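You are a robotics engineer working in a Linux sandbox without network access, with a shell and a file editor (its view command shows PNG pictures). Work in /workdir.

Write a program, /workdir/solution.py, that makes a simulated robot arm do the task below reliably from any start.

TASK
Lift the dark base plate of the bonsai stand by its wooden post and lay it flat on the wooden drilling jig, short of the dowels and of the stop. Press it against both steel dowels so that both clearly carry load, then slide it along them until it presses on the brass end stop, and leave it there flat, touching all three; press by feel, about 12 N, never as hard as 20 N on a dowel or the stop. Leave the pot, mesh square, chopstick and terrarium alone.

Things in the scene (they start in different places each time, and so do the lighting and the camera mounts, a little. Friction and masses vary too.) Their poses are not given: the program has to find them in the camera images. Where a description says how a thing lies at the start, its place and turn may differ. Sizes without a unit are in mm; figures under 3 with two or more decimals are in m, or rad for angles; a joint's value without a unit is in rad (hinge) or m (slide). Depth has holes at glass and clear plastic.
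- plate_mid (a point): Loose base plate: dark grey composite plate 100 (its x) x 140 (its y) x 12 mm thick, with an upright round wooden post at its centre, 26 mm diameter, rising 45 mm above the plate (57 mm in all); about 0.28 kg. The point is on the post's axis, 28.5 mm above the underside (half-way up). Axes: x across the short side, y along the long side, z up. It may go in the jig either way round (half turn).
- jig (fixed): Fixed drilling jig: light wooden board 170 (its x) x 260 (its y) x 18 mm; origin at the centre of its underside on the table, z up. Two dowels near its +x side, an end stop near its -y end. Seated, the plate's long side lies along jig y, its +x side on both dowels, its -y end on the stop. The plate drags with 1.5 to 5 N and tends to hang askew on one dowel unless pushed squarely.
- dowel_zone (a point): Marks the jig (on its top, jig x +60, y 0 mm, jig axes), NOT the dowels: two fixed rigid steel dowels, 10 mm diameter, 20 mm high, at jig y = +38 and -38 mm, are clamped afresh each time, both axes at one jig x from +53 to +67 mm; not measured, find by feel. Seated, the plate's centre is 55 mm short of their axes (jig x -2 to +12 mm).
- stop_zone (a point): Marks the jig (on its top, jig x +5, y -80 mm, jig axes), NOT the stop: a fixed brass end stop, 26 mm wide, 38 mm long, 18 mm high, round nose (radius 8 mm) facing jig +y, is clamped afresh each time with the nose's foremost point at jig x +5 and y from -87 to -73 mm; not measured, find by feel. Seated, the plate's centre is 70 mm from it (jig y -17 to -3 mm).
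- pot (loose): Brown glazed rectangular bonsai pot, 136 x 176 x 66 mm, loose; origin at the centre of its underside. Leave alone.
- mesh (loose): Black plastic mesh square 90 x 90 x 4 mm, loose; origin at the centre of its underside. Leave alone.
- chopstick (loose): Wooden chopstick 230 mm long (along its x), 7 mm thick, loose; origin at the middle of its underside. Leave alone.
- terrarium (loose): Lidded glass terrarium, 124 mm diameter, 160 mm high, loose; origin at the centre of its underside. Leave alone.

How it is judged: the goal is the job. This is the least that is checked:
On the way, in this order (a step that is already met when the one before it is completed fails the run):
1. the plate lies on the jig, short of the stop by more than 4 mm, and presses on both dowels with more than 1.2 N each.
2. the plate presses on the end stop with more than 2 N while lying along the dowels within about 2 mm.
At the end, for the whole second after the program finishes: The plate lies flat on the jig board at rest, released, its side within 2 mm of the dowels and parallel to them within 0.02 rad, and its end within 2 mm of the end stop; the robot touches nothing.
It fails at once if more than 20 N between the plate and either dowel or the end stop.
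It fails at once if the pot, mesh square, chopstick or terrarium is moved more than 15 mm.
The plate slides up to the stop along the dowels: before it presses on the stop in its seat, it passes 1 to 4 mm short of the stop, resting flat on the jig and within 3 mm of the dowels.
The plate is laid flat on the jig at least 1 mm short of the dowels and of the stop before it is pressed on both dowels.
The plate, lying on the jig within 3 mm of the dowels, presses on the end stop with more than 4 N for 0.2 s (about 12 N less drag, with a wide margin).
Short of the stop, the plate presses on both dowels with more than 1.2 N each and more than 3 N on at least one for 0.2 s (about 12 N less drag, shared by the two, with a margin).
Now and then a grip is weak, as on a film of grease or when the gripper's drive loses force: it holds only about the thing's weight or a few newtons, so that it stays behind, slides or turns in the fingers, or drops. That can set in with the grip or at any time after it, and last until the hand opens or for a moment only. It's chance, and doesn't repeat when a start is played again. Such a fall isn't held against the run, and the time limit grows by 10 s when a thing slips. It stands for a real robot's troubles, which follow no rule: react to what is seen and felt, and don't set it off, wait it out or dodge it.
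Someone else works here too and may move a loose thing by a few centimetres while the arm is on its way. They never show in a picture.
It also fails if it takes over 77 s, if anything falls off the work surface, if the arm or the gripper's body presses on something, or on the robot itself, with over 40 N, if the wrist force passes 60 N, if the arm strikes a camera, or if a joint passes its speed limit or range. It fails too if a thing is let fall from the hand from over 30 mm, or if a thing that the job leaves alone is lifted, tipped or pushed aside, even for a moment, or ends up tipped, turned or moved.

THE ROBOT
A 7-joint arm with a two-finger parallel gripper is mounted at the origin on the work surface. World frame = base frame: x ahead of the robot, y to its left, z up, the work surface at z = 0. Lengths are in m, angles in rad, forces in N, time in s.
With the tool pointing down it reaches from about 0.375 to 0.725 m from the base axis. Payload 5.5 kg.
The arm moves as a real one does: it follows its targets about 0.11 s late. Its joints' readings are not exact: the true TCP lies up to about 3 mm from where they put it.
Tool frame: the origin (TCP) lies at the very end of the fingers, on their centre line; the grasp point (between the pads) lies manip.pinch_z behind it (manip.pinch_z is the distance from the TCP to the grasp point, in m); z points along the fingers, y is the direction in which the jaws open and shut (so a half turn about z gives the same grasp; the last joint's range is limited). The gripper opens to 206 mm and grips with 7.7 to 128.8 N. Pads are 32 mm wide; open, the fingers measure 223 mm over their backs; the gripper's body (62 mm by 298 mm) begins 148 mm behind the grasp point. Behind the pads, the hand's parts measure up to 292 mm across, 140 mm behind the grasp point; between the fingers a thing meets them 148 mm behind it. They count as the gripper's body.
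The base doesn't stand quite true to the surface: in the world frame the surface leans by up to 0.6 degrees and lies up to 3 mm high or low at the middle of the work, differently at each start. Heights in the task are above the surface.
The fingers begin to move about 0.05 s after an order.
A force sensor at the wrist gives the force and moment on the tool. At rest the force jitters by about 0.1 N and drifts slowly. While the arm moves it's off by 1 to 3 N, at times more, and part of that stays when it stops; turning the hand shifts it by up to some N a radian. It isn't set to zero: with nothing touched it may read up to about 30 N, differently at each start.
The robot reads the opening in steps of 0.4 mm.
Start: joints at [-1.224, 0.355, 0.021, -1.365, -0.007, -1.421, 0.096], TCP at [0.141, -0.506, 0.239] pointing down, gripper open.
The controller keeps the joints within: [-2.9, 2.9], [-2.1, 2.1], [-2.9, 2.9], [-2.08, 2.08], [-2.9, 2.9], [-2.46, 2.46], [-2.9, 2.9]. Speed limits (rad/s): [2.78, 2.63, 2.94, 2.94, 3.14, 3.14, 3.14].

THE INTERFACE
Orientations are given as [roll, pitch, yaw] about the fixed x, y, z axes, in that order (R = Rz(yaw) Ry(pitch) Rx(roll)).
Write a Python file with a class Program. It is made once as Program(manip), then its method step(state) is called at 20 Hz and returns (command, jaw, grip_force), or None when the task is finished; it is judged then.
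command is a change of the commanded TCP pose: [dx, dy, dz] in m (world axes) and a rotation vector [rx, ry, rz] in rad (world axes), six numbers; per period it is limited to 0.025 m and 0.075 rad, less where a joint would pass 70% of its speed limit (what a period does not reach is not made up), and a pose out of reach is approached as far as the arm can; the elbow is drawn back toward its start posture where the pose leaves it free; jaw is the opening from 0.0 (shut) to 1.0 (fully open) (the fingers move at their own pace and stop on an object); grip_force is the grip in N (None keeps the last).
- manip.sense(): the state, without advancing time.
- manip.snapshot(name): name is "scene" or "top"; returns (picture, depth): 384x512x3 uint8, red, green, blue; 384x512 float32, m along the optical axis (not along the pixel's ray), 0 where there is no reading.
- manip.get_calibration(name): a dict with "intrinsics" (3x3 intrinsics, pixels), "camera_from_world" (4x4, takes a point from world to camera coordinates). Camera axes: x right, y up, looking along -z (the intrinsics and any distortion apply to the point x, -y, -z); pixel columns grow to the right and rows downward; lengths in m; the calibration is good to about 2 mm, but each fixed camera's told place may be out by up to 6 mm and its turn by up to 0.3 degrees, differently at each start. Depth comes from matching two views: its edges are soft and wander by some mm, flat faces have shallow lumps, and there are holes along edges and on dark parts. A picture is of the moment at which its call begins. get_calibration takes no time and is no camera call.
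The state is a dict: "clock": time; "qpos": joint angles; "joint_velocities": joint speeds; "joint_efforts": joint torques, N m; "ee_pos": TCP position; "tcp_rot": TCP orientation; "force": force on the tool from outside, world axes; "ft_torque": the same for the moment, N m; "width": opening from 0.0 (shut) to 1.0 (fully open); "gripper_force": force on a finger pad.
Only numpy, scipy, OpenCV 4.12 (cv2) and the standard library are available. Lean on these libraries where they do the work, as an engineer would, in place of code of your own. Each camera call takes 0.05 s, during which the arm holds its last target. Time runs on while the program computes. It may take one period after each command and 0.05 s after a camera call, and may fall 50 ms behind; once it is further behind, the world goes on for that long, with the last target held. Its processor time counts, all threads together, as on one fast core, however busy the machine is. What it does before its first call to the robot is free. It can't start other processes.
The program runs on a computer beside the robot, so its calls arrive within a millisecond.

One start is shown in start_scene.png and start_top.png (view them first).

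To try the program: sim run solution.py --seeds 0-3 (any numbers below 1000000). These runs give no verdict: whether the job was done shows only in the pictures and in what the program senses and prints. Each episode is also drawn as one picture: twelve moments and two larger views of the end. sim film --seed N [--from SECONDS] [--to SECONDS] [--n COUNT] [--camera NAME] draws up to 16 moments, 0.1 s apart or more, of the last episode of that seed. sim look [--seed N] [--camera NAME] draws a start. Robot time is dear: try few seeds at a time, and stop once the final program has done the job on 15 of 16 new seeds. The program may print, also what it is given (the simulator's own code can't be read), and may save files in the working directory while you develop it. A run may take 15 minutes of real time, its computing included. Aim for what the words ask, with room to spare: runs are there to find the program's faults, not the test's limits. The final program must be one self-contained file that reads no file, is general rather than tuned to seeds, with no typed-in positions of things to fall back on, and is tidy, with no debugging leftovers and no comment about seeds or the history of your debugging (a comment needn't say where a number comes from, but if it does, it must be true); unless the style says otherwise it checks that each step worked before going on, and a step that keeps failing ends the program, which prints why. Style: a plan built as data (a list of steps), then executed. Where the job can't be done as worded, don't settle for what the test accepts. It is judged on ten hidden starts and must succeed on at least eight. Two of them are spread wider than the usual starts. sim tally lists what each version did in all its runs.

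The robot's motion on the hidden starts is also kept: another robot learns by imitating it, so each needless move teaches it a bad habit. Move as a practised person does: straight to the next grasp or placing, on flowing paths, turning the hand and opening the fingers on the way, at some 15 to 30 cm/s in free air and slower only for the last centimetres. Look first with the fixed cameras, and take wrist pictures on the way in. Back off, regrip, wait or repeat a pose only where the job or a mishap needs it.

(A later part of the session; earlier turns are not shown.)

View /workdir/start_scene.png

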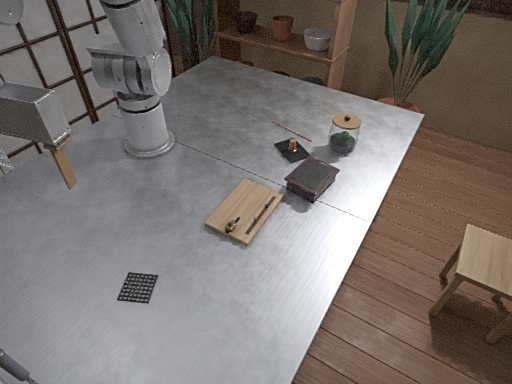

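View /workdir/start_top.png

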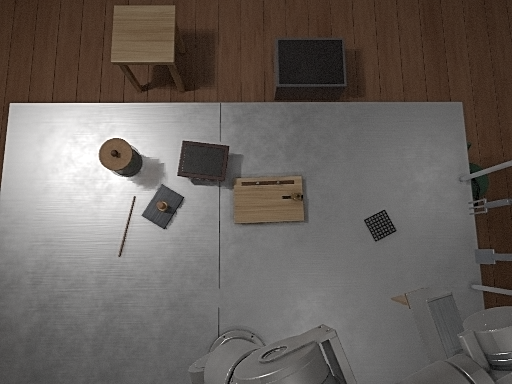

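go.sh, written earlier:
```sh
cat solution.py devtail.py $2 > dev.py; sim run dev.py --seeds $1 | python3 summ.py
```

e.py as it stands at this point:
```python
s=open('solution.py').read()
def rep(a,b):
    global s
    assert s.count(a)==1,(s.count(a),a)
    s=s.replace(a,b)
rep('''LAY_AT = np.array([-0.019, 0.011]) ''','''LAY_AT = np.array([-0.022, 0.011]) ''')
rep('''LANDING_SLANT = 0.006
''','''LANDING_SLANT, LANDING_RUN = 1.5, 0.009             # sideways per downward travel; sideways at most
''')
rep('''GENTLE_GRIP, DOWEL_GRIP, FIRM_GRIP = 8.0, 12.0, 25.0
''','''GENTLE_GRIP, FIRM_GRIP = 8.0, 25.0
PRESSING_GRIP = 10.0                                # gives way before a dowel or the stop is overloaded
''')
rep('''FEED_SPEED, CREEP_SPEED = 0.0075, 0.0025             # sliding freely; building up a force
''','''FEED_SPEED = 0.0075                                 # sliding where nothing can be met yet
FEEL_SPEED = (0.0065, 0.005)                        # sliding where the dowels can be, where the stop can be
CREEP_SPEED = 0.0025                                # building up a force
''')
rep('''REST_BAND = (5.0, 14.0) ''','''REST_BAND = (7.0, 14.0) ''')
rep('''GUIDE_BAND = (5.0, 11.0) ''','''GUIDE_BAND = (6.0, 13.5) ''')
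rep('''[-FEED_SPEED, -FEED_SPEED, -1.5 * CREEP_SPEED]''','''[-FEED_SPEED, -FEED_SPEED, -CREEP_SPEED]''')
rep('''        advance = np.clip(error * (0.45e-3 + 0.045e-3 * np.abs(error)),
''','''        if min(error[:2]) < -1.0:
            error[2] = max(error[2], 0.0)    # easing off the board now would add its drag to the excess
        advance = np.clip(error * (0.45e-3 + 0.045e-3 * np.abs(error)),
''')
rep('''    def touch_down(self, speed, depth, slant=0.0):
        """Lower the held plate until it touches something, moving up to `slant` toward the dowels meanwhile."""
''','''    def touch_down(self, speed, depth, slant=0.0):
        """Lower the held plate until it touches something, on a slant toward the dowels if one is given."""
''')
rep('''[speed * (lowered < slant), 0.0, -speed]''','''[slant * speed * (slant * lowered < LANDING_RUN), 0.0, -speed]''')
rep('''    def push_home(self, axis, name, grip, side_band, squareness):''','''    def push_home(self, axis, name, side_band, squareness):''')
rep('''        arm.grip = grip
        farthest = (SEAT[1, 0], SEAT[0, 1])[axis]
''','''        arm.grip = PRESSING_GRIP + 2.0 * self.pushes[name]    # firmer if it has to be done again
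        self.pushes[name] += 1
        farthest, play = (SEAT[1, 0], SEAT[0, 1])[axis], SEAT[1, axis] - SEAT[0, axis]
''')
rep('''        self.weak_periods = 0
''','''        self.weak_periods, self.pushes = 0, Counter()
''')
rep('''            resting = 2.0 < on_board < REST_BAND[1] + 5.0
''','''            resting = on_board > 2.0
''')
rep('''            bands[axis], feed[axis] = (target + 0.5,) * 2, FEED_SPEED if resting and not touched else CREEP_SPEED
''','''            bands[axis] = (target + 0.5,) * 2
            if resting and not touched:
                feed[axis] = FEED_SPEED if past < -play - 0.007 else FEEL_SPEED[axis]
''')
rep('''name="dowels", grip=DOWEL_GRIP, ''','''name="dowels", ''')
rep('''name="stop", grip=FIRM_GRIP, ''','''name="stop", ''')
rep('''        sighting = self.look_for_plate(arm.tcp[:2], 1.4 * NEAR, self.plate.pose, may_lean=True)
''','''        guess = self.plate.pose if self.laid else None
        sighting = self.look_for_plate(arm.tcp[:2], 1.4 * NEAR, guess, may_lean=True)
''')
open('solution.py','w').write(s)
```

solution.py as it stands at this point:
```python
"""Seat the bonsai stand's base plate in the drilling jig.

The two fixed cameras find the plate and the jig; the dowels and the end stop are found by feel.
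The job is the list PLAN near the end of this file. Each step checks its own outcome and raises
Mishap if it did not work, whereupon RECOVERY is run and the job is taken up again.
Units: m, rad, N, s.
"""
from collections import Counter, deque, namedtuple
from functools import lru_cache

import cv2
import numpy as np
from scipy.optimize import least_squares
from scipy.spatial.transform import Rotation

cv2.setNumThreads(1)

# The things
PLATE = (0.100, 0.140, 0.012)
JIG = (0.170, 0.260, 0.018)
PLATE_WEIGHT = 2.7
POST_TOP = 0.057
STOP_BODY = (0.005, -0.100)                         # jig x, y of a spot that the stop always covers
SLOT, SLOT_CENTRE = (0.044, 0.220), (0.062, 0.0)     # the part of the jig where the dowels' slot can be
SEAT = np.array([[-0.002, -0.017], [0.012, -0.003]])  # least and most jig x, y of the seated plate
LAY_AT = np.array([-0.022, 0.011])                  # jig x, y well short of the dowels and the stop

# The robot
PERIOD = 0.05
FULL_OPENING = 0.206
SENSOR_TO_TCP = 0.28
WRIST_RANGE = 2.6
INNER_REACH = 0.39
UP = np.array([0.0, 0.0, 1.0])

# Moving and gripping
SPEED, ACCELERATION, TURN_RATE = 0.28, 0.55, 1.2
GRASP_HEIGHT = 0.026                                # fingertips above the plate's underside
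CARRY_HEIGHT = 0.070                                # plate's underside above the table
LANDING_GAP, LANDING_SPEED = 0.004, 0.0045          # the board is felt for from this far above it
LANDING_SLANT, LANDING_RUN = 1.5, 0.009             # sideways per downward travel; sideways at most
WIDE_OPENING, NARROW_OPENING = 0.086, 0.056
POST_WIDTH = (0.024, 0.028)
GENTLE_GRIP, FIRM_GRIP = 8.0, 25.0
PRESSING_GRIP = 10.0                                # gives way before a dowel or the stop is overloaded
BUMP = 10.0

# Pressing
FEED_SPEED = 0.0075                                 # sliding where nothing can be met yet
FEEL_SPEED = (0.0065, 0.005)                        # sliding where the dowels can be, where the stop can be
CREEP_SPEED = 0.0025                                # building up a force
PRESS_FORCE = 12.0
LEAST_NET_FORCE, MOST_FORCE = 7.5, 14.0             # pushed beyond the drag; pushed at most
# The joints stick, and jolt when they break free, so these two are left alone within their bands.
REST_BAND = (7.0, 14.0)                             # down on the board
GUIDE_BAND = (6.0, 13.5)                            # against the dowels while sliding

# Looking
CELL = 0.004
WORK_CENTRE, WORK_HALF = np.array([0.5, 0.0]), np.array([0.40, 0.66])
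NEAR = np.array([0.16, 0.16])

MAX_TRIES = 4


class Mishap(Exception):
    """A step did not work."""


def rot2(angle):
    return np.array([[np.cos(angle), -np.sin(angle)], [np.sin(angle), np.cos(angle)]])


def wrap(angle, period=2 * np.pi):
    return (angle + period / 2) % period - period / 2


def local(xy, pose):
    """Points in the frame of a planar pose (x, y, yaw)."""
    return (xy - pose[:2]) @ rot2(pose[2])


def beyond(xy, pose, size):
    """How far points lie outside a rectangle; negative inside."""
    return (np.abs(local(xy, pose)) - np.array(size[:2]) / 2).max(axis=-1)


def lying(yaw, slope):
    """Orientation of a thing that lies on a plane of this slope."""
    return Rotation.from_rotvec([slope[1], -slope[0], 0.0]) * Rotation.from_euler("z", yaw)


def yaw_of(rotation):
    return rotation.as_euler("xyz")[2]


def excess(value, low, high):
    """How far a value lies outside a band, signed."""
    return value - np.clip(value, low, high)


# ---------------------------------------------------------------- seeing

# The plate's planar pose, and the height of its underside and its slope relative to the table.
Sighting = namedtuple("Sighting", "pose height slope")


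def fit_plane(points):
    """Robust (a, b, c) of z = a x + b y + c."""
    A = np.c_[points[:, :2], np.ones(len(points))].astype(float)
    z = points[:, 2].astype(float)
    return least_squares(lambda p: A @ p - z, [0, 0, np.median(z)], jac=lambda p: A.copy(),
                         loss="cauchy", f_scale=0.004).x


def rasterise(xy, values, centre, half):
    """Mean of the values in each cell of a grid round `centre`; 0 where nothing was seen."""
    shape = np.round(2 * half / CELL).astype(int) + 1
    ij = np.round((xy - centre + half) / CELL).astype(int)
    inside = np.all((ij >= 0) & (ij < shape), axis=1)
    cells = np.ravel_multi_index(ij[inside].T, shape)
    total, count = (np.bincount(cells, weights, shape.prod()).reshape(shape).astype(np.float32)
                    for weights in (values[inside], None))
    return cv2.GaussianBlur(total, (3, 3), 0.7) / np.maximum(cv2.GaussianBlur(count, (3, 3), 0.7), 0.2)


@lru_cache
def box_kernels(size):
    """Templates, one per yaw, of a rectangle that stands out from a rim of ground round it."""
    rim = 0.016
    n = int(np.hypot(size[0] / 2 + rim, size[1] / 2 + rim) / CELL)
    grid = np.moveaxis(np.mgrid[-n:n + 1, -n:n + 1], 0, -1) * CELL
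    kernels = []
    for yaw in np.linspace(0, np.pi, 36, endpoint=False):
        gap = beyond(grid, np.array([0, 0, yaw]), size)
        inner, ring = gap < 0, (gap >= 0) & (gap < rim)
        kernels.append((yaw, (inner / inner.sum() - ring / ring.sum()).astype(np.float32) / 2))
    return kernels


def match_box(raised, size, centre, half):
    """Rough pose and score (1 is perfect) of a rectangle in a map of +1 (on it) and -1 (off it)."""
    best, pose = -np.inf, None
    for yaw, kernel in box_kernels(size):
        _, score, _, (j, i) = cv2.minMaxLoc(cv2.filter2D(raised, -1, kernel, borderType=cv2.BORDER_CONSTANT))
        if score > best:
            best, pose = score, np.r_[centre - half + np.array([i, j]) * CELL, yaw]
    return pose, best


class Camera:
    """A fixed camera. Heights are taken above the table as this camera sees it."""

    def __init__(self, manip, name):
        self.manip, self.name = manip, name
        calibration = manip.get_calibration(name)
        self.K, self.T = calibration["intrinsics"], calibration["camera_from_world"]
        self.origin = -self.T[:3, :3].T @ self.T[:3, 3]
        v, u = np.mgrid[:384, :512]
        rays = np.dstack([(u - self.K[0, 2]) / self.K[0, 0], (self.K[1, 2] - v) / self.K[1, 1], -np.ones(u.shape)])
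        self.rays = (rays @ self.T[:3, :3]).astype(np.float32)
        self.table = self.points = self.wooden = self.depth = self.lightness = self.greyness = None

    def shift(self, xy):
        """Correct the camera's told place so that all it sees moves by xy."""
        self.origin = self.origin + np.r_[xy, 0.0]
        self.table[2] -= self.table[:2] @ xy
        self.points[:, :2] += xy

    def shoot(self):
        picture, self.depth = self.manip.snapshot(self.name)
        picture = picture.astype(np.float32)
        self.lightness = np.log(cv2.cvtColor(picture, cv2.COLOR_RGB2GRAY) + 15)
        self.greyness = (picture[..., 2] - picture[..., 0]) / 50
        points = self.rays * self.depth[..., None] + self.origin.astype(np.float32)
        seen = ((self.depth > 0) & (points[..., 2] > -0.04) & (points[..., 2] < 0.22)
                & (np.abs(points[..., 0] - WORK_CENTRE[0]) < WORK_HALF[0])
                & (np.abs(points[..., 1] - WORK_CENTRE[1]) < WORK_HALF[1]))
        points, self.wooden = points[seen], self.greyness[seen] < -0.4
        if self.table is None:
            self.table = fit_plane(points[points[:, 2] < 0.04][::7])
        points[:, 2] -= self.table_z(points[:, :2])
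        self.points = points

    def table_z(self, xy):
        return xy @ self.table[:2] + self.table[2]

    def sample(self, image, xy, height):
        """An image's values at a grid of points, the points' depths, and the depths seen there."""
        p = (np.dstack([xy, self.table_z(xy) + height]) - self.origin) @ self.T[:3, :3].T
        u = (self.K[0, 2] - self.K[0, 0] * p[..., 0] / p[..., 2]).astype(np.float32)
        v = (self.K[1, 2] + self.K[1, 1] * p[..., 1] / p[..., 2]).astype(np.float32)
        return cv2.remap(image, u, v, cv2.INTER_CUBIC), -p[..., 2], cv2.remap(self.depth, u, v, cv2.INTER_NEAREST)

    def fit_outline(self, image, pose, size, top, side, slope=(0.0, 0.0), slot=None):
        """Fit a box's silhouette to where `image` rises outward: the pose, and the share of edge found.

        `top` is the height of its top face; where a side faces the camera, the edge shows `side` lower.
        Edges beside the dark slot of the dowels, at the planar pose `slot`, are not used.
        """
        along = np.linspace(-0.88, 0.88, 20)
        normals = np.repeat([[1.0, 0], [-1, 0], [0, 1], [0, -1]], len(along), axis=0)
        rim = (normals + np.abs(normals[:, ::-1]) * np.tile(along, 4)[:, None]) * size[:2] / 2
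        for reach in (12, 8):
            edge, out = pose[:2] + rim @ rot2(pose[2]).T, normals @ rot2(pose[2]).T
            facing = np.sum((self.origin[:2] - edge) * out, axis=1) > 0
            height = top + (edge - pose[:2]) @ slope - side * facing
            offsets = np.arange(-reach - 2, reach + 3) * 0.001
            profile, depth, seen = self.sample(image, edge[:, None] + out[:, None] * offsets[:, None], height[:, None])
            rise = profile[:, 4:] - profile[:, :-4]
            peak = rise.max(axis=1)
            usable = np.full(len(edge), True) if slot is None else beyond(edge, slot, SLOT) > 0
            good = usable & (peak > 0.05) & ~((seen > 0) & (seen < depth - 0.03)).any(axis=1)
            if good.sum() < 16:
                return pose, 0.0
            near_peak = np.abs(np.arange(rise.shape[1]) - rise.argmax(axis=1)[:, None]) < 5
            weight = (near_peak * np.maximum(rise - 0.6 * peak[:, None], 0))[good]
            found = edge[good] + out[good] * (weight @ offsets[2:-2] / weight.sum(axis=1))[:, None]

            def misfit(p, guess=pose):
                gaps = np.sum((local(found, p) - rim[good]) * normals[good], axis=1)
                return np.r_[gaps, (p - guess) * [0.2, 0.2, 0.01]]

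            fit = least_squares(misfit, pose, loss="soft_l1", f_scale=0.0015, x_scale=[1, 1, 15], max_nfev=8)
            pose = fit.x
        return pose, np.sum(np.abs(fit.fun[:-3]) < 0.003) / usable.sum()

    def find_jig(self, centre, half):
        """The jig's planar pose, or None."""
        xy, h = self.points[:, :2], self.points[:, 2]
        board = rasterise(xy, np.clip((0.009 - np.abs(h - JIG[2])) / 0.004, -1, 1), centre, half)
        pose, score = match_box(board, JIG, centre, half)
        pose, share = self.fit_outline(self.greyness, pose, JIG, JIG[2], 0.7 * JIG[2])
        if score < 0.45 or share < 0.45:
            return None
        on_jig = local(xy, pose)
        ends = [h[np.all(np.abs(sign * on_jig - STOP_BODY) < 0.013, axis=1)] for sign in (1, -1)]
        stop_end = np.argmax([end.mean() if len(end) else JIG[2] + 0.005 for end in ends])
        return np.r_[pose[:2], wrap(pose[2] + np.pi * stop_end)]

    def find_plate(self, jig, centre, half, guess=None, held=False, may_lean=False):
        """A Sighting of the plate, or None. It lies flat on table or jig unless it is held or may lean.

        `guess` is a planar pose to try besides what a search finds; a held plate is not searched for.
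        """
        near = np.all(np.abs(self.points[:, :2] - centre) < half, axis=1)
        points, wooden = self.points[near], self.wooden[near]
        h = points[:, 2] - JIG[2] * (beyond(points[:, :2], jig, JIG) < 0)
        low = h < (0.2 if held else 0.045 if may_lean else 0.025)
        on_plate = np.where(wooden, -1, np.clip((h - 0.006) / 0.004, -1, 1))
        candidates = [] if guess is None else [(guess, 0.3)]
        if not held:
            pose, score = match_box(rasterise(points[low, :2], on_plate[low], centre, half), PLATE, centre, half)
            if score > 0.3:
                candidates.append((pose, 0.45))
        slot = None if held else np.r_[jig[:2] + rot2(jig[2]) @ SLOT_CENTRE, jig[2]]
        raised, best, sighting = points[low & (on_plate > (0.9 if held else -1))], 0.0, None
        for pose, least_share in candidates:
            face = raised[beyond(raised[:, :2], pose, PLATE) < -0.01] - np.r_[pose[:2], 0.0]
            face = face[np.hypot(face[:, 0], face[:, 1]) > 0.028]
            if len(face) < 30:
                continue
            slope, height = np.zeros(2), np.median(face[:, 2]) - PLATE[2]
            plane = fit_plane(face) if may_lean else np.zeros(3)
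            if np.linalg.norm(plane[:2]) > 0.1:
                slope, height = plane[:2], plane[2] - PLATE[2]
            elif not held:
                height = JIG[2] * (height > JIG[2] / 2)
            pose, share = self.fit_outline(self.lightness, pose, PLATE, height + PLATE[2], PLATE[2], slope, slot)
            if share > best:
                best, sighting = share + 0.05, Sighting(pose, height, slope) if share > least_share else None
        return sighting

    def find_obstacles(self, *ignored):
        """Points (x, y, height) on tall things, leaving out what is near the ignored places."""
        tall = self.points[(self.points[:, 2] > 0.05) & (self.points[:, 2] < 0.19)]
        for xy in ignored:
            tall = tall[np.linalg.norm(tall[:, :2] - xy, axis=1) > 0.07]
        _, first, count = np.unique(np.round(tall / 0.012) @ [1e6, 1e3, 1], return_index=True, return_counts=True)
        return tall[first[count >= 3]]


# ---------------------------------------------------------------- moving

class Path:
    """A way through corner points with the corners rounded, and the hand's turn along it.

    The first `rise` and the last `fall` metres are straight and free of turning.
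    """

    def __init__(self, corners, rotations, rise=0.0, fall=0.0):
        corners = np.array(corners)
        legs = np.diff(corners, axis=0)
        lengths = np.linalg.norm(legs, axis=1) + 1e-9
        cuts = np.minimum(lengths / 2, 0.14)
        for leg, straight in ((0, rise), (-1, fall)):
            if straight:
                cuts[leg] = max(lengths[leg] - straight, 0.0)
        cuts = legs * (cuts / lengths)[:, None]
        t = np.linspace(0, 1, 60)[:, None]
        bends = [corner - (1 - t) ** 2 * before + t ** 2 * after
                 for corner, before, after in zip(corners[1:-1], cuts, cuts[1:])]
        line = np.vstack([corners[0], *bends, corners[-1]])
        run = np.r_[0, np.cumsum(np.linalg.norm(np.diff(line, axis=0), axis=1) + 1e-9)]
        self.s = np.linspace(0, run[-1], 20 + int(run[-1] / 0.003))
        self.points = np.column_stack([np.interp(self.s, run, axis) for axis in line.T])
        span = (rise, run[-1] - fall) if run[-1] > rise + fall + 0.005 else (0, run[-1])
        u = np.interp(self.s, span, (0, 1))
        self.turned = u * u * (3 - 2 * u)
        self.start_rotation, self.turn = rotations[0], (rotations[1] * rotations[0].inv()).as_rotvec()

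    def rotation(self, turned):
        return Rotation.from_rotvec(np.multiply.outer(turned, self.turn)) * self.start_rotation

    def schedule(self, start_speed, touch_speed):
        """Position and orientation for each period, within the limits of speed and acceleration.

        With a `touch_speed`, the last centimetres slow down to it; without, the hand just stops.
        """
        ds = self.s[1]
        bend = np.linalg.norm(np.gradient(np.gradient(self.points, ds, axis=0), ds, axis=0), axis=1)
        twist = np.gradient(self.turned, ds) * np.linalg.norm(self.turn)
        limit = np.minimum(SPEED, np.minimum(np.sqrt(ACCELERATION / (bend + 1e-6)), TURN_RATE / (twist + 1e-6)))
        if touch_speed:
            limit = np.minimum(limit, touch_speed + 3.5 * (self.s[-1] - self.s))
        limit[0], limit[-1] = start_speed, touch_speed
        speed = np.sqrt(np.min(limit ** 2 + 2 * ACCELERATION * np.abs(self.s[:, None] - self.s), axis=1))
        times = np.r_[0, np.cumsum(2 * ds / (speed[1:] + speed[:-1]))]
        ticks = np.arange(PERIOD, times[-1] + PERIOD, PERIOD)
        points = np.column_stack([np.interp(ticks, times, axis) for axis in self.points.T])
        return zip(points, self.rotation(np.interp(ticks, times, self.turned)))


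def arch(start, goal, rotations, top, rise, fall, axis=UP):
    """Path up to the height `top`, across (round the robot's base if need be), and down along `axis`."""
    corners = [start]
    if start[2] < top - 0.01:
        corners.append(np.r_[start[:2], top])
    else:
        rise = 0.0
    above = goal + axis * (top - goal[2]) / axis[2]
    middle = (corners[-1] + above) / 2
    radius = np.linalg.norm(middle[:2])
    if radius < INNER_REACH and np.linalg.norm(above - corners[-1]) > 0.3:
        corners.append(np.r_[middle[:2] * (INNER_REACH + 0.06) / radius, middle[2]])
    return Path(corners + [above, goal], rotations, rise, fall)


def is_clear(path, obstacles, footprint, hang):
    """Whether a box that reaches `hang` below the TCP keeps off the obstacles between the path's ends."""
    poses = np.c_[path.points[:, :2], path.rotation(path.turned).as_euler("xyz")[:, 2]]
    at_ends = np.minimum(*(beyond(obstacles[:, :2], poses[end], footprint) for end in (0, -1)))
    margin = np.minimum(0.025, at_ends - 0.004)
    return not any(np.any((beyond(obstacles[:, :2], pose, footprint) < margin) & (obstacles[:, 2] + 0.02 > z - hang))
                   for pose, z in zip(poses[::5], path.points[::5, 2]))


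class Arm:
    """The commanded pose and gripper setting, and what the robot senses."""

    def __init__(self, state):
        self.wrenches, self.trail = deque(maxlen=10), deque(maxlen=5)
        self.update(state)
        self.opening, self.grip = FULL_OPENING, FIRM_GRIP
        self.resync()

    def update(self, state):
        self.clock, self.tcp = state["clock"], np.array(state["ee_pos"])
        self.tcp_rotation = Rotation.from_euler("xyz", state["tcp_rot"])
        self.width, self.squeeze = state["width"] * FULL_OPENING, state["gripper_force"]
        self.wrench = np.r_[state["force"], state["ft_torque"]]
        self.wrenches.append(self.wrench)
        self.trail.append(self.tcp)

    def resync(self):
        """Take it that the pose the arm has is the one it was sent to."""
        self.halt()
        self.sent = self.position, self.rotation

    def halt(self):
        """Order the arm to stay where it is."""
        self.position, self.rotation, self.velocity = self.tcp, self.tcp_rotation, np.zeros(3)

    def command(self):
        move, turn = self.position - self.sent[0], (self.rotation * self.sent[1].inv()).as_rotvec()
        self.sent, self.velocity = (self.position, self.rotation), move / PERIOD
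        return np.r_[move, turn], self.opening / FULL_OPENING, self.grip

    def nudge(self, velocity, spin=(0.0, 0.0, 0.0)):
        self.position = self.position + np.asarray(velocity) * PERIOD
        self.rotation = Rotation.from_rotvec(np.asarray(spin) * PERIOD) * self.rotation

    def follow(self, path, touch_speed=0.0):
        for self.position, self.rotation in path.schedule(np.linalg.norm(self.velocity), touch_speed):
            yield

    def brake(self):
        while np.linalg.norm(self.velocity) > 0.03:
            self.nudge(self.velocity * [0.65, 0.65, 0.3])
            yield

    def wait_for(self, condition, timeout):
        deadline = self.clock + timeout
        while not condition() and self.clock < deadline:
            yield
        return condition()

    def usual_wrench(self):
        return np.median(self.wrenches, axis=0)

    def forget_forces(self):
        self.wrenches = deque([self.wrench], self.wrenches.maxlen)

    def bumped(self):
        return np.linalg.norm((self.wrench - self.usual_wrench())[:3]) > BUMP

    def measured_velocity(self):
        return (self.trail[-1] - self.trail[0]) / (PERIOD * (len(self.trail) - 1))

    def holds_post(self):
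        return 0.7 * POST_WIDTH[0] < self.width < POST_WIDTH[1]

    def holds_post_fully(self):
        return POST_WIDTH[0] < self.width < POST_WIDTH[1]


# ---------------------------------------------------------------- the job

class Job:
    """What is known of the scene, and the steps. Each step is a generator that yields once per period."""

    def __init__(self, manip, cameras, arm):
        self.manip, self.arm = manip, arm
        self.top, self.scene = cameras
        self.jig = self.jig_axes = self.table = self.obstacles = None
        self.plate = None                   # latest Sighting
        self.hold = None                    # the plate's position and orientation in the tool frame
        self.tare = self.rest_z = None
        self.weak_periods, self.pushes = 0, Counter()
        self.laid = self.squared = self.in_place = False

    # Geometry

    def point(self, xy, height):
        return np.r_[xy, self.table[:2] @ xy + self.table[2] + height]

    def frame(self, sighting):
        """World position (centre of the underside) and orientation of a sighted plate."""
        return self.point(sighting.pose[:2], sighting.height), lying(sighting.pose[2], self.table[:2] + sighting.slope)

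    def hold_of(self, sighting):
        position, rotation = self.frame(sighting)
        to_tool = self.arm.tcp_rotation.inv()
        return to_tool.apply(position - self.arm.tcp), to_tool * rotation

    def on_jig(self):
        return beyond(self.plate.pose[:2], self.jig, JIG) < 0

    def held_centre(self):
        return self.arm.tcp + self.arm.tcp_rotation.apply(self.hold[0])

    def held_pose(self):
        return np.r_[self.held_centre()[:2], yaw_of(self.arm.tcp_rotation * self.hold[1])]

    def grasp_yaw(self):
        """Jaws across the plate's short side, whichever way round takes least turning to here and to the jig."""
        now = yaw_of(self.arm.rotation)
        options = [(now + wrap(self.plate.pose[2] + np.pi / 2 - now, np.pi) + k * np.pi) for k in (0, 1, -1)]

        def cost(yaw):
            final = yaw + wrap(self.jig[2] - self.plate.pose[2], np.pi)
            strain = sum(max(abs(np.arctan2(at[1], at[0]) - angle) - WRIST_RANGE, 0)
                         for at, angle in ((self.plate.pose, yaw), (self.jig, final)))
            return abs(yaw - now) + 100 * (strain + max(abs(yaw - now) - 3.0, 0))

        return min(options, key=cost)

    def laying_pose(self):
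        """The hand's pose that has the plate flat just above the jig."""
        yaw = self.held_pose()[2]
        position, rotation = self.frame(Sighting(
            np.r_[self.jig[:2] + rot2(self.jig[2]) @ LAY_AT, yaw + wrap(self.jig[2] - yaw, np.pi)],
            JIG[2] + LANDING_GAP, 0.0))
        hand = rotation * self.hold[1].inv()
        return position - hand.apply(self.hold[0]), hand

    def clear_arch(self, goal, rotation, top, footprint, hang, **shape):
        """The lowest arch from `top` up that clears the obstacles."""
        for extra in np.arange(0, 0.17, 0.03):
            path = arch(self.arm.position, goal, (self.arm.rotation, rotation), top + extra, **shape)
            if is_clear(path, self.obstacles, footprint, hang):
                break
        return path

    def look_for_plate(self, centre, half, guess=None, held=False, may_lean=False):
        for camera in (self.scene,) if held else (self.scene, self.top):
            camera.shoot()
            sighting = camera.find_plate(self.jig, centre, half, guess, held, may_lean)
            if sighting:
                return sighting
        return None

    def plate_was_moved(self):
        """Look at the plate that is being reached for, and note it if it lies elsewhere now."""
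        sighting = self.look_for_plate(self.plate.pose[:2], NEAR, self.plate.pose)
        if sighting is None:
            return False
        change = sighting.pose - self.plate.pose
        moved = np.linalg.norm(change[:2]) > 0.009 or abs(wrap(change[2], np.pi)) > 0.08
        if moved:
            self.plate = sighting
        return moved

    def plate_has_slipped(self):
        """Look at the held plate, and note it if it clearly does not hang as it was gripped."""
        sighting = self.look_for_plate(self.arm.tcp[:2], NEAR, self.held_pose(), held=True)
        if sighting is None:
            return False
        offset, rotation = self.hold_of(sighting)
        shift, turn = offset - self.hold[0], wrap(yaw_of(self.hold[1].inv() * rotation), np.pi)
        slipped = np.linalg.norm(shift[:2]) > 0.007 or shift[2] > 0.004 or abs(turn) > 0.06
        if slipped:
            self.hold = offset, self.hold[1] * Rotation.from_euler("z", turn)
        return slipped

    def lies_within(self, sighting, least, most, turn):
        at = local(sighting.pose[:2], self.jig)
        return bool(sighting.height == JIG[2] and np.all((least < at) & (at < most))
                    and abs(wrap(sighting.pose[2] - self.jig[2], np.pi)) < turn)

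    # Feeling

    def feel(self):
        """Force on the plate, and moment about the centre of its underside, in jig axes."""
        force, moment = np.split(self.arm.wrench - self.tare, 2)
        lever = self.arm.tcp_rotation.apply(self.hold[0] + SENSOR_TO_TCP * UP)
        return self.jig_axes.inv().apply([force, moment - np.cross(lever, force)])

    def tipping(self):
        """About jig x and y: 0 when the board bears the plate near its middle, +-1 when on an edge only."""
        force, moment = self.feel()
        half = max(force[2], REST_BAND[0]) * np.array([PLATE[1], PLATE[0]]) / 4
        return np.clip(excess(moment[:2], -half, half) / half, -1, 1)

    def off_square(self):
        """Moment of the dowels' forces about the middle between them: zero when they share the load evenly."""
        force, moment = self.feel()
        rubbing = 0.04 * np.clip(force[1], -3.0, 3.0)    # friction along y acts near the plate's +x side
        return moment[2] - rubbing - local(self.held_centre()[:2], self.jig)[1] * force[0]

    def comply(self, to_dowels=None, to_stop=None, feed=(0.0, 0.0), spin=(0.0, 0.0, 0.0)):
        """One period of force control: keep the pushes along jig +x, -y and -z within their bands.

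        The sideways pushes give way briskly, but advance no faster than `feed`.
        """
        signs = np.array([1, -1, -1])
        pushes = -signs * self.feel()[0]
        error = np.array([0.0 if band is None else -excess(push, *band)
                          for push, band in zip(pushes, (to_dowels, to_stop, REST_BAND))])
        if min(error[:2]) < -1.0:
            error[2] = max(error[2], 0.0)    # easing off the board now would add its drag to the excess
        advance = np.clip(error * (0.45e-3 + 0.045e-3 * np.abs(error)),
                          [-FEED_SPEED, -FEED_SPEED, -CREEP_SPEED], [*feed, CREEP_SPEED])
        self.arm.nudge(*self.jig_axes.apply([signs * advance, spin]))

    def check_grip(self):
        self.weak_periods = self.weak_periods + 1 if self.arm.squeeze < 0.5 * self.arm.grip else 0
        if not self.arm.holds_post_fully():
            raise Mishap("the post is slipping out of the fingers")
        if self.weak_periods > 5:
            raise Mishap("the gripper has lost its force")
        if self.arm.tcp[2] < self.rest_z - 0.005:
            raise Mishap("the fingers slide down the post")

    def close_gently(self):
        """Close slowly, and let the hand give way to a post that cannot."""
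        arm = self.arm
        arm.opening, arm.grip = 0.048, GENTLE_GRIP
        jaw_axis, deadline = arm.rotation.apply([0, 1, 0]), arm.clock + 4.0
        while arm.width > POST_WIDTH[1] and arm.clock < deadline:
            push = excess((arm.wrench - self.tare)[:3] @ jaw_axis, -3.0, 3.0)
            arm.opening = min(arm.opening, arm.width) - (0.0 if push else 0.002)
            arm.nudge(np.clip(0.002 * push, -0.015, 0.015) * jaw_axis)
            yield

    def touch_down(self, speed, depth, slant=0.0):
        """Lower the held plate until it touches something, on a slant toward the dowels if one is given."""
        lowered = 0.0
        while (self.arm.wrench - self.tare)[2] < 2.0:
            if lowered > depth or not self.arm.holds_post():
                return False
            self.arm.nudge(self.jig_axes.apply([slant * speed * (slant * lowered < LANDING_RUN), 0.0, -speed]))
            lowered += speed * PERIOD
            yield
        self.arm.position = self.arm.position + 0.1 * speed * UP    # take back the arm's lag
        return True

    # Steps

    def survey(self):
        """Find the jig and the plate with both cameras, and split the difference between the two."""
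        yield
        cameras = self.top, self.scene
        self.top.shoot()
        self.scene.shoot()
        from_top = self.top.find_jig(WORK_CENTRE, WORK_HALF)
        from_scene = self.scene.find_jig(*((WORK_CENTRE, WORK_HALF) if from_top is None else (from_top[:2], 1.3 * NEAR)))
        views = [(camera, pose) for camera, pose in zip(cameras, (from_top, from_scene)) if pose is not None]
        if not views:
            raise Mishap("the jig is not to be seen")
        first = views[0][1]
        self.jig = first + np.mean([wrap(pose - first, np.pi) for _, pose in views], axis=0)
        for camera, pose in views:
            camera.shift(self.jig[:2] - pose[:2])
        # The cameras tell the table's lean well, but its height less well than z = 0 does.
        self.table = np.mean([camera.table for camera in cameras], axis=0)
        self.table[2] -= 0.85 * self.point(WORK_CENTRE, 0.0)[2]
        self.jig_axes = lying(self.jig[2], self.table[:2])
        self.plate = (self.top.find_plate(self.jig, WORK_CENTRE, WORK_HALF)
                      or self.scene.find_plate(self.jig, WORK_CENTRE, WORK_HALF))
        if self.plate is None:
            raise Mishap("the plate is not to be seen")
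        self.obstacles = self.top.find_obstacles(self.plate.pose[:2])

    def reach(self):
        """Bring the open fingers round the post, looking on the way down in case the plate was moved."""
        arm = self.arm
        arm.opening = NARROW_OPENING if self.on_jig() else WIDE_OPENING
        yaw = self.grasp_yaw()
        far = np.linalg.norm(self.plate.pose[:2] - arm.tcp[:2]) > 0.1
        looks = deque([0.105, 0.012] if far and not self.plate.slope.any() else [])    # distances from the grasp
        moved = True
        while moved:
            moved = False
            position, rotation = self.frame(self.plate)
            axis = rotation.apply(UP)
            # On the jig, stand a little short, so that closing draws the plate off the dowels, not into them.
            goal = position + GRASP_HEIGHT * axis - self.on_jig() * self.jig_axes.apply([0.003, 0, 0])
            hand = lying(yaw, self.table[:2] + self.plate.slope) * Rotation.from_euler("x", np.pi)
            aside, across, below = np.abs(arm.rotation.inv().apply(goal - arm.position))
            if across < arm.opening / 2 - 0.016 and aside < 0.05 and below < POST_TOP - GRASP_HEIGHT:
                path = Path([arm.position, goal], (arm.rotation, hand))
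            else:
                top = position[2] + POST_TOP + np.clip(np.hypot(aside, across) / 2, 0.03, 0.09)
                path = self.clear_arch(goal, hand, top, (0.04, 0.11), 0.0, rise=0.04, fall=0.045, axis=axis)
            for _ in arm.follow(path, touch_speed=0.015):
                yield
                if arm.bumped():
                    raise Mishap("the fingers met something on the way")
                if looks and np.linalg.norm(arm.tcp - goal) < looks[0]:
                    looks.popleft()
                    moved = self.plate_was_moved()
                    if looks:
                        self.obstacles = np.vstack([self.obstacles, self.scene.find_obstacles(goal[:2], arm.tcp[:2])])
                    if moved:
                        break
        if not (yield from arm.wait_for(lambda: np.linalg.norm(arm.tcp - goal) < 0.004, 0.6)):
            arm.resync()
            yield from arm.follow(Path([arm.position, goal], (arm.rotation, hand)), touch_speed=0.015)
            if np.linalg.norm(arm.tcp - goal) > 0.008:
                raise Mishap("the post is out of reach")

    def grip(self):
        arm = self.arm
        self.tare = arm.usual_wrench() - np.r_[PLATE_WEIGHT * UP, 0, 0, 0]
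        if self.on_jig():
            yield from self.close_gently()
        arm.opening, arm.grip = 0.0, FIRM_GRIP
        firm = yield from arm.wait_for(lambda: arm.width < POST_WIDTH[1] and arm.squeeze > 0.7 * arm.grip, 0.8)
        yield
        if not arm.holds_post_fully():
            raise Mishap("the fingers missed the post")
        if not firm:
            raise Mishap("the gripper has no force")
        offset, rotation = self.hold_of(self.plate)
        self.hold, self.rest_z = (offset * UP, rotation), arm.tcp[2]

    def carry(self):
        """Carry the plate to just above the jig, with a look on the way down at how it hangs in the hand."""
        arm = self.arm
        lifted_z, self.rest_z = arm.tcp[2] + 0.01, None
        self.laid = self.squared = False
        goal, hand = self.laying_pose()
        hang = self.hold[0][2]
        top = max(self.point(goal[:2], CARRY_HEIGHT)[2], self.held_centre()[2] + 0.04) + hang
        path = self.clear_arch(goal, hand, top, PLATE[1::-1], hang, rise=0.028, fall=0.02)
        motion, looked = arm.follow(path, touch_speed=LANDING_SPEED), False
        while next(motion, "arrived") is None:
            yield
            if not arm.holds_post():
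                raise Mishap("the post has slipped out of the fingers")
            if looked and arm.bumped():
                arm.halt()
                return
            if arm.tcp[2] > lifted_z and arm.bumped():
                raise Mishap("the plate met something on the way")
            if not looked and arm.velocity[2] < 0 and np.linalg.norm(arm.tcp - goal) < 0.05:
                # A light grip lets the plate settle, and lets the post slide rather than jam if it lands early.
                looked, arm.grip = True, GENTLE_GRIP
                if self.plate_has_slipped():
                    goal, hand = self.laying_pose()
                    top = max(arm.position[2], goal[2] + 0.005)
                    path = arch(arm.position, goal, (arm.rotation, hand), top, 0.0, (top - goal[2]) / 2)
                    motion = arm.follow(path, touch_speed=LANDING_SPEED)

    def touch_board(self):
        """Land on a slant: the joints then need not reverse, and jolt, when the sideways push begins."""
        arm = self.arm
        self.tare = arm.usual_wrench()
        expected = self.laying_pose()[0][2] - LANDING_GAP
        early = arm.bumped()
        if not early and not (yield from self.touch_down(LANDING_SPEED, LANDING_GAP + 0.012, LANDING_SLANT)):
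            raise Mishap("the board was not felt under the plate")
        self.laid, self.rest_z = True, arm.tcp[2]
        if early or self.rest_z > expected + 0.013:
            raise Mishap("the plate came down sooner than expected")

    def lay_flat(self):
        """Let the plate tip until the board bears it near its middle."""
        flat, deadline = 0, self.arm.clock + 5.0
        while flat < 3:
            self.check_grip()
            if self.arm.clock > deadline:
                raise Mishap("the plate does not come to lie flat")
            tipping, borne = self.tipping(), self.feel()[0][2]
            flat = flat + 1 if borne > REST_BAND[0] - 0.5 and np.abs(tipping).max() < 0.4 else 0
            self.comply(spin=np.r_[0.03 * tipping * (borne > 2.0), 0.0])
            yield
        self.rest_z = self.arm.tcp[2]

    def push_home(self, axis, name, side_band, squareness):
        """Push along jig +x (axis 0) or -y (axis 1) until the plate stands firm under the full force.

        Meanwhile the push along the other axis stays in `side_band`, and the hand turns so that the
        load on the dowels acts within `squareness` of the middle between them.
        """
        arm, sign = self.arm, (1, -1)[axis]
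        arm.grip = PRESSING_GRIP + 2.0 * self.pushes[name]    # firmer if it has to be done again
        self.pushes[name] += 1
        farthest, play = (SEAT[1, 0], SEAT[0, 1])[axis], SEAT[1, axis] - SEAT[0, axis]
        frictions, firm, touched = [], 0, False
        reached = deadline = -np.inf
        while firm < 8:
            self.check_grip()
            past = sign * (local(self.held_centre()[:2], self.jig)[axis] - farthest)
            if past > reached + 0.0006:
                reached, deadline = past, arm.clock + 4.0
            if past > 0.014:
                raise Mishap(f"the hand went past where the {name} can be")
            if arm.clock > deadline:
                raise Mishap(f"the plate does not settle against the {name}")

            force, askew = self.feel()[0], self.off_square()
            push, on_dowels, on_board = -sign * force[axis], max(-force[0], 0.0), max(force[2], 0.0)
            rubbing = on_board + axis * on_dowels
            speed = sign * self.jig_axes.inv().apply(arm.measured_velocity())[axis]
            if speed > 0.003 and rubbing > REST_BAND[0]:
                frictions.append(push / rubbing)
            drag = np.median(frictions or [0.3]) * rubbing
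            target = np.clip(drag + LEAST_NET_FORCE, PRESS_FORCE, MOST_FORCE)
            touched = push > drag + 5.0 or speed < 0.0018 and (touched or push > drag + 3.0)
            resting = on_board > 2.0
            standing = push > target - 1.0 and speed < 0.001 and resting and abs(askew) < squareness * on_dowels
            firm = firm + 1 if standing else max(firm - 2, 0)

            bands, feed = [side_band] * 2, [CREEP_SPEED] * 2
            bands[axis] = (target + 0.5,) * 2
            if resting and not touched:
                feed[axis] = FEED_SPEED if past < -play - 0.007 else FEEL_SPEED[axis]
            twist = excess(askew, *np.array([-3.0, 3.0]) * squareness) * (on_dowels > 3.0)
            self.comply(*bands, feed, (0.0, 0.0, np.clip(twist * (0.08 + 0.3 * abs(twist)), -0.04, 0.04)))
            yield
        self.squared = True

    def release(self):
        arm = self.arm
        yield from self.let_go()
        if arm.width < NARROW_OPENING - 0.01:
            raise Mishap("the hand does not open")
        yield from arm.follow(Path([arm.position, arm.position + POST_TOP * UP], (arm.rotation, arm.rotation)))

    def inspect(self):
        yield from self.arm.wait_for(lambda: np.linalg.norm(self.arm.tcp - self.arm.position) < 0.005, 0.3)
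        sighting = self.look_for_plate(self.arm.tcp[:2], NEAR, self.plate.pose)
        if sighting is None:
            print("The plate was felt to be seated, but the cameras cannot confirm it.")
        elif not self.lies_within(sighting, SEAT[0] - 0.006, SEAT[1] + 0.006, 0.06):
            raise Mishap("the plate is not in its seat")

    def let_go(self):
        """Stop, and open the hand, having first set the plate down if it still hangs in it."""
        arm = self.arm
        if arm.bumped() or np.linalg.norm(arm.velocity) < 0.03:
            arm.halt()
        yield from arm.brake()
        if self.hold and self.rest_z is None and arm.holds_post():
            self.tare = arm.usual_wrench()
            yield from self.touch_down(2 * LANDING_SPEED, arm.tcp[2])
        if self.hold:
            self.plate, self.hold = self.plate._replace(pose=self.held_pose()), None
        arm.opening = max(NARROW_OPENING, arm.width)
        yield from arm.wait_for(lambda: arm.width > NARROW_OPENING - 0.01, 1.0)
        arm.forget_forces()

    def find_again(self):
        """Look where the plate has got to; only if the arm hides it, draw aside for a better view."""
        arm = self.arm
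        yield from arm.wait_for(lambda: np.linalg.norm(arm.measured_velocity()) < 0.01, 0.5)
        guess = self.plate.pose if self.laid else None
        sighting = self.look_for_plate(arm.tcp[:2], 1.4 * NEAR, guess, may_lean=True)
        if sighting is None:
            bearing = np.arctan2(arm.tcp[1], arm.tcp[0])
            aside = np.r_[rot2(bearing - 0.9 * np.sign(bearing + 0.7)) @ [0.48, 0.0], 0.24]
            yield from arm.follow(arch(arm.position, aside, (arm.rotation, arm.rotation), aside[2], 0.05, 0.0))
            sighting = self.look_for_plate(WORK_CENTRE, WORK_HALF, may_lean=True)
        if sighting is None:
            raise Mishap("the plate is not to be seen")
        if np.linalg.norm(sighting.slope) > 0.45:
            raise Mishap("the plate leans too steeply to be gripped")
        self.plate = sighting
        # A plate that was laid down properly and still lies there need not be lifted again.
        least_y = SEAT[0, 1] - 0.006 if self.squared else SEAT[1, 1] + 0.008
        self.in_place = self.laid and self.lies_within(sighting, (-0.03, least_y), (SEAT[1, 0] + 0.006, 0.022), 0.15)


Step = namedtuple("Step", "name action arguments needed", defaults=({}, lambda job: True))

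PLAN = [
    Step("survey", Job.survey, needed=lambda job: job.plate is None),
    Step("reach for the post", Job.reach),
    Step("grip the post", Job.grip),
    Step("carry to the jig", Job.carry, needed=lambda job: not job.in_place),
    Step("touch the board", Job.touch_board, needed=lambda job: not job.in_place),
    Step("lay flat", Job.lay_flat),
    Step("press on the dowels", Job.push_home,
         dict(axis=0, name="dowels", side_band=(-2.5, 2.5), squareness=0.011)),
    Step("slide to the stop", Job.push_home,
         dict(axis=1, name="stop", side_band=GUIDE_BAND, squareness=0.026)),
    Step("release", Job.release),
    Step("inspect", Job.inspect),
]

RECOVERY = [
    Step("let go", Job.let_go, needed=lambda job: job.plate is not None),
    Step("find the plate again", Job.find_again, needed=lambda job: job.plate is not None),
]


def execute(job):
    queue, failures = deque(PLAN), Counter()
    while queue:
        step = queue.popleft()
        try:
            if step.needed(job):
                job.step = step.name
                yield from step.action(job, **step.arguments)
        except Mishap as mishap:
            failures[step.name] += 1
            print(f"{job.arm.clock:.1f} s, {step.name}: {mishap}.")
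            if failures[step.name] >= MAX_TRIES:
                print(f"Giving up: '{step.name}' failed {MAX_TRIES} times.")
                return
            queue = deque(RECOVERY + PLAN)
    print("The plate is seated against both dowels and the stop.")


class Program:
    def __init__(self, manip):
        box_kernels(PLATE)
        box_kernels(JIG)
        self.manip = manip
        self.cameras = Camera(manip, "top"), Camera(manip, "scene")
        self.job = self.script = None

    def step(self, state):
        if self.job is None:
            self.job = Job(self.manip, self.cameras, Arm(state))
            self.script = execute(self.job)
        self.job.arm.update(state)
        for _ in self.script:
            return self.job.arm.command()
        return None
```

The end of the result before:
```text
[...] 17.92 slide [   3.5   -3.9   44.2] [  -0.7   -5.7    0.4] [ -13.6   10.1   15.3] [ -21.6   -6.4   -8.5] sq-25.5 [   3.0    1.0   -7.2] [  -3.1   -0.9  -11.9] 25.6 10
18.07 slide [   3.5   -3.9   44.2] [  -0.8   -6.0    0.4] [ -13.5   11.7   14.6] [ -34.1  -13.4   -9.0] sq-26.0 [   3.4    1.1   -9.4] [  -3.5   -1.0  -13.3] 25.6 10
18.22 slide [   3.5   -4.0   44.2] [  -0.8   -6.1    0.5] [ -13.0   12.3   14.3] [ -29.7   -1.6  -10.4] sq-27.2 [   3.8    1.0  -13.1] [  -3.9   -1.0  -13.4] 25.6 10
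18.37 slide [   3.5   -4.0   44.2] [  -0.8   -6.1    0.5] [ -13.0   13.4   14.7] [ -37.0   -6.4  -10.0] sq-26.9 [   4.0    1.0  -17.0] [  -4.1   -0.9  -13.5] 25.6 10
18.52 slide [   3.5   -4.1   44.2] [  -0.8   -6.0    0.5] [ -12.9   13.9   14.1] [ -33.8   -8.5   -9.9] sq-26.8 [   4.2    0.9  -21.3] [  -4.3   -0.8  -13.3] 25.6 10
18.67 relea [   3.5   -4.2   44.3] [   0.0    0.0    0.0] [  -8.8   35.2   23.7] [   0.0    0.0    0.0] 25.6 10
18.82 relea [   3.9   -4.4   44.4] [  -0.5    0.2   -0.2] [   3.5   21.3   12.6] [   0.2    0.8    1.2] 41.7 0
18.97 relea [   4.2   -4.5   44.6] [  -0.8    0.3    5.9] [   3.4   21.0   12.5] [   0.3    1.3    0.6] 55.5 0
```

```bash
cd /workdir && cat > ed.py <<'EOF'
s=open('solution.py').read()
def rep(a,b):
    global s
    assert s.count(a)==1,(s.count(a),a)
    s=s.replace(a,b)
def save(): open('solution.py','w').write(s)
EOF
cat > e.py <<'EOF'
from ed import *
rep('''PRESSING_GRIP = 10.0                                # gives way before a dowel or the stop is overloaded
''','''YIELDING_GRIP = 10.0                                # the jaws give way before a dowel is overloaded
''')
rep('''GUIDE_BAND = (6.0, 13.5) ''','''GUIDE_BAND = (6.0, 12.5) ''')
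rep('''    def push_home(self, axis, name, side_band, squareness):''','''    def push_home(self, axis, name, grip, side_band, squareness):''')
rep('''        arm.grip = PRESSING_GRIP + 2.0 * self.pushes[name]    # firmer if it has to be done again
        self.pushes[name] += 1
''','''        arm.grip, first_yaw = grip, yaw_of(arm.rotation)
''')
rep('''        self.weak_periods, self.pushes = 0, Counter()
''','''        self.weak_periods = 0
''')
rep('''name="dowels", ''','''name="dowels", grip=YIELDING_GRIP, ''')
rep('''name="stop", ''','''name="stop", grip=FIRM_GRIP, ''')
rep('''                raise Mishap(f"the plate does not settle against the {name}")
''','''                raise Mishap(f"the plate does not settle against the {name}")
            if abs(wrap(yaw_of(arm.rotation) - first_yaw)) > 0.2:
                raise Mishap("the post turns in the fingers")
''')
save()
EOF
python3 e.py && sh go.sh 9,14,15,16
```

```text
seed 9: ran (22.02 s, 0.27 s of it while the program computed)
  peaks (forces smoothed over 0.04 s; joint_speed as a share of its limit): {'wrist_N': 20.89, 'joint_speed': 0.19}; upsets: ['plate was moved 22 mm at 3.7 s']
  printed:
    log 44671436
      | touch  8.7-9.8 Fmax [0.3 0.3 0.9] Fend [0.2 -0.1 0.4] Mend [3.1 -3.4 -0.1] sq 29 air 1.00 at [-15.4 10.5] tilt [-1.1 -0.4 -0.0]
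      | lay fl 9.8-10.2 Fmax [3.0 1.8 14.1] Fend [2.1 1.1 9.9] Mend [0.7 8.9 0.6] sq -5 air 0.00 at [-13.3 10.1] tilt [-1.7 -1.9 -0.1]
      | press  10.2-13.9 Fmax [11.5 2.8 23.2] Fend [11.5 1.1 14.4] Mend [14.9 -23.8 -3.9] sq 3 air 0.01 at [2.9 10.1] tilt [-1.3 3.4 -1.1]
      | slide  14.0-19.8 Fmax [12.7 12.7 17.0] Fend [11.9 12.6 14.2] Mend [-23.1 -21.6 19.0] sq -8 air 0.00 at [3.0 -14.2] tilt [2.6 4.6 -7.5]
      0.05 look top sc 0.69 sh [1.0] h 0.0000 sl [0. 0.] injig [-0.0792  0.4647] 0.747
      4.02 look scene sc 0.58 sh [0.54, 0.7] h 0.0000 sl [0. 0.] injig [-0.1003  0.4559] 0.746
      4.82 look scene sc 0.53 sh [0.61, 0.62] h 0.0000 sl [0. 0.] injig [-0.1003  0.4563] 0.750
      7.72 look scene sc 0.00 sh [0.5] h 0.0663 sl [0. 0.] injig [-0.0234  0.0341] 0.025 dhold [-0.0046 -0.0032 -0.0001] 0.027
      20.67 look scene sc 0.71 sh [0.72, 0.74] h 0.0180 sl [0. 0.] injig [ 0.0095 -0.0114] 0.009
    The plate is seated against both dowels and the stop.
seed 14: ran (22.67 s, 0.27 s of it while the program computed)
  peaks (forces smoothed over 0.04 s; joint_speed as a share of its limit): {'wrist_N': 22.69, 'joint_speed': 0.22}
  printed:
    log 45126446
      | touch  9.1-9.8 Fmax [0.4 0.2 0.8] Fend [0.2 0.1 0.4] Mend [-2.3 -6.0 0.4] sq 10 air 1.00 at [-17.9 10.8] tilt [-0.3 1.2 -0.0]
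      | lay fl 9.9-10.0 Fmax [4.3 3.7 20.7] Fend [3.8 3.3 18.6] Mend [-17.8 -12.5 -1.4] sq -23 air 0.00 at [-17.5 10.4] tilt [-0.7 2.0 -0.0]
      | press  10.0-15.5 Fmax [11.4 2.4 25.3] Fend [11.3 -1.0 16.2] Mend [1.7 -14.2 -9.8] sq 4 air 0.18 at [6.2 9.8] tilt [-1.7 3.3 -2.0]
      | slide  15.6-20.4 Fmax [11.7 13.5 17.4] Fend [11.2 13.1 14.2] Mend [-36.1 -21.5 13.4] sq -7 air 0.00 at [6.1 -8.9] tilt [3.3 4.2 -8.3]
      0.05 look top sc 0.65 sh [0.91] h 0.0000 sl [0. 0.] injig [0.1102 0.5639] 1.441
      4.02 look scene sc 0.53 sh [0.68, 0.68] h 0.0000 sl [0. 0.] injig [0.1118 0.5619] 1.445
      4.72 look scene sc 0.51 sh [0.76, 0.75] h 0.0000 sl [0. 0.] injig [0.1123 0.5619] 1.430
      8.02 look scene sc 0.00 sh [0.65] h 0.0644 sl [0. 0.] injig [-0.0223  0.0347] 0.007 dhold [-0.0005 -0.      0.0008] 0.003
      21.32 look scene sc 0.67 sh [0.81, 0.8] h 0.0180 sl [0. 0.] injig [ 0.0077 -0.0088] -0.004
    The plate is seated against both dowels and the stop.
seed 15: ran (19.51 s, 0.26 s of it while the program computed)
  peaks (forces smoothed over 0.04 s; joint_speed as a share of its limit): {'wrist_N': 21.36, 'joint_speed': 0.37}
  printed:
    log 45151124
      | touch  7.4-8.4 Fmax [0.6 0.4 1.6] Fend [0.1 0.2 0.6] Mend [-6.7 0.6 0.0] sq -49 air 0.95 at [-16.1 10.6] tilt [-1.0 0.0 -0.0]
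      | lay fl 8.4-8.8 Fmax [2.4 0.3 11.7] Fend [-0.6 0.2 7.7] Mend [-1.9 13.5 0.4] sq 6 air 0.00 at [-14.3 10.6] tilt [-1.0 -1.4 0.0]
      | press  8.9-12.7 Fmax [11.8 0.4 17.2] Fend [11.7 0.0 14.4] Mend [3.3 -10.9 -8.1] sq 5 air 0.00 at [4.5 11.7] tilt [-1.2 -0.9 6.7]
      | slide  12.8-17.3 Fmax [13.5 12.9 16.1] Fend [12.1 12.7 14.2] Mend [-22.1 -8.1 12.9] sq -6 air 0.00 at [4.5 -6.7] tilt [2.0 -0.7 0.8]
      0.05 look top sc 0.66 sh [0.96] h 0.0000 sl [0. 0.] injig [-0.1485  0.257 ] -0.390
      3.41 look scene sc 0.54 sh [0.81, 0.84] h 0.0000 sl [0. 0.] injig [-0.147   0.2585] -0.394
      4.11 look scene sc 0.53 sh [0.75, 0.76] h 0.0000 sl [0. 0.] injig [-0.1472  0.2584] -0.383
      6.41 look scene sc 0.00 sh [0.61] h 0.0628 sl [0. 0.] injig [-0.0315  0.0349] -0.011 dhold [-0.0049  0.0012  0.0002] 0.008
      18.16 look scene sc 0.63 sh [0.63, 0.61] h 0.0180 sl [0. 0.] injig [ 0.008  -0.0047] -0.019
    The plate is seated against both dowels and the stop.
seed 16: ran (22.07 s, 0.28 s of it while the program computed)
  peaks (forces smoothed over 0.04 s; joint_speed as a share of its limit): {'wrist_N': 22.98, 'joint_speed': 0.19}; upsets: ['plate was moved 20 mm at 3.5 s']
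  printed:
    log 45099290
      | touch  9.5-10.6 Fmax [0.4 0.4 0.4] Fend [-0.1 0.0 0.1] Mend [-0.2 0.5 -0.5] sq 108 air 1.00 at [-15.9 10.8] tilt [-0.7 0.7 -0.1]
      | lay fl 10.6-10.7 Fmax [4.7 2.7 20.7] Fend [4.4 2.3 20.4] Mend [4.4 -2.1 0.6] sq -9 air 0.00 at [-15.6 10.6] tilt [-1.0 1.7 -0.1]
      | press  10.8-15.5 Fmax [11.3 3.3 26.0] Fend [11.2 0.5 16.2] Mend [5.0 -22.7 -4.9] sq 3 air 0.19 at [4.1 10.0] tilt [-1.3 3.5 -0.5]
      | slide  15.5-19.8 Fmax [11.7 12.5 17.4] Fend [11.6 12.4 14.5] Mend [-23.6 -26.4 10.9] sq -8 air 0.00 at [4.2 -6.6] tilt [2.7 4.1 -5.8]
      0.05 look top sc 0.66 sh [1.0] h 0.0000 sl [0. 0.] injig [0.0266 0.6273] 1.517
      4.17 look scene sc 0.54 sh [0.39, 0.56] h 0.0000 sl [0. 0.] injig [0.0467 0.6248] 1.516
      4.97 look scene sc 0.50 sh [0.54, 0.56] h 0.0000 sl [0. 0.] injig [0.0464 0.625 ] 1.505
      8.47 look scene sc 0.00 sh [0.69] h 0.0658 sl [0. 0.] injig [-0.0229  0.0325] 0.017 dhold [-0.0005 -0.0006 -0.0005] 0.012
      20.73 look scene sc 0.65 sh [0.7, 0.69] h 0.0180 sl [0. 0.] injig [ 0.0072 -0.0061] -0.005
    The plate is seated against both dowels and the stop.
4 run
```

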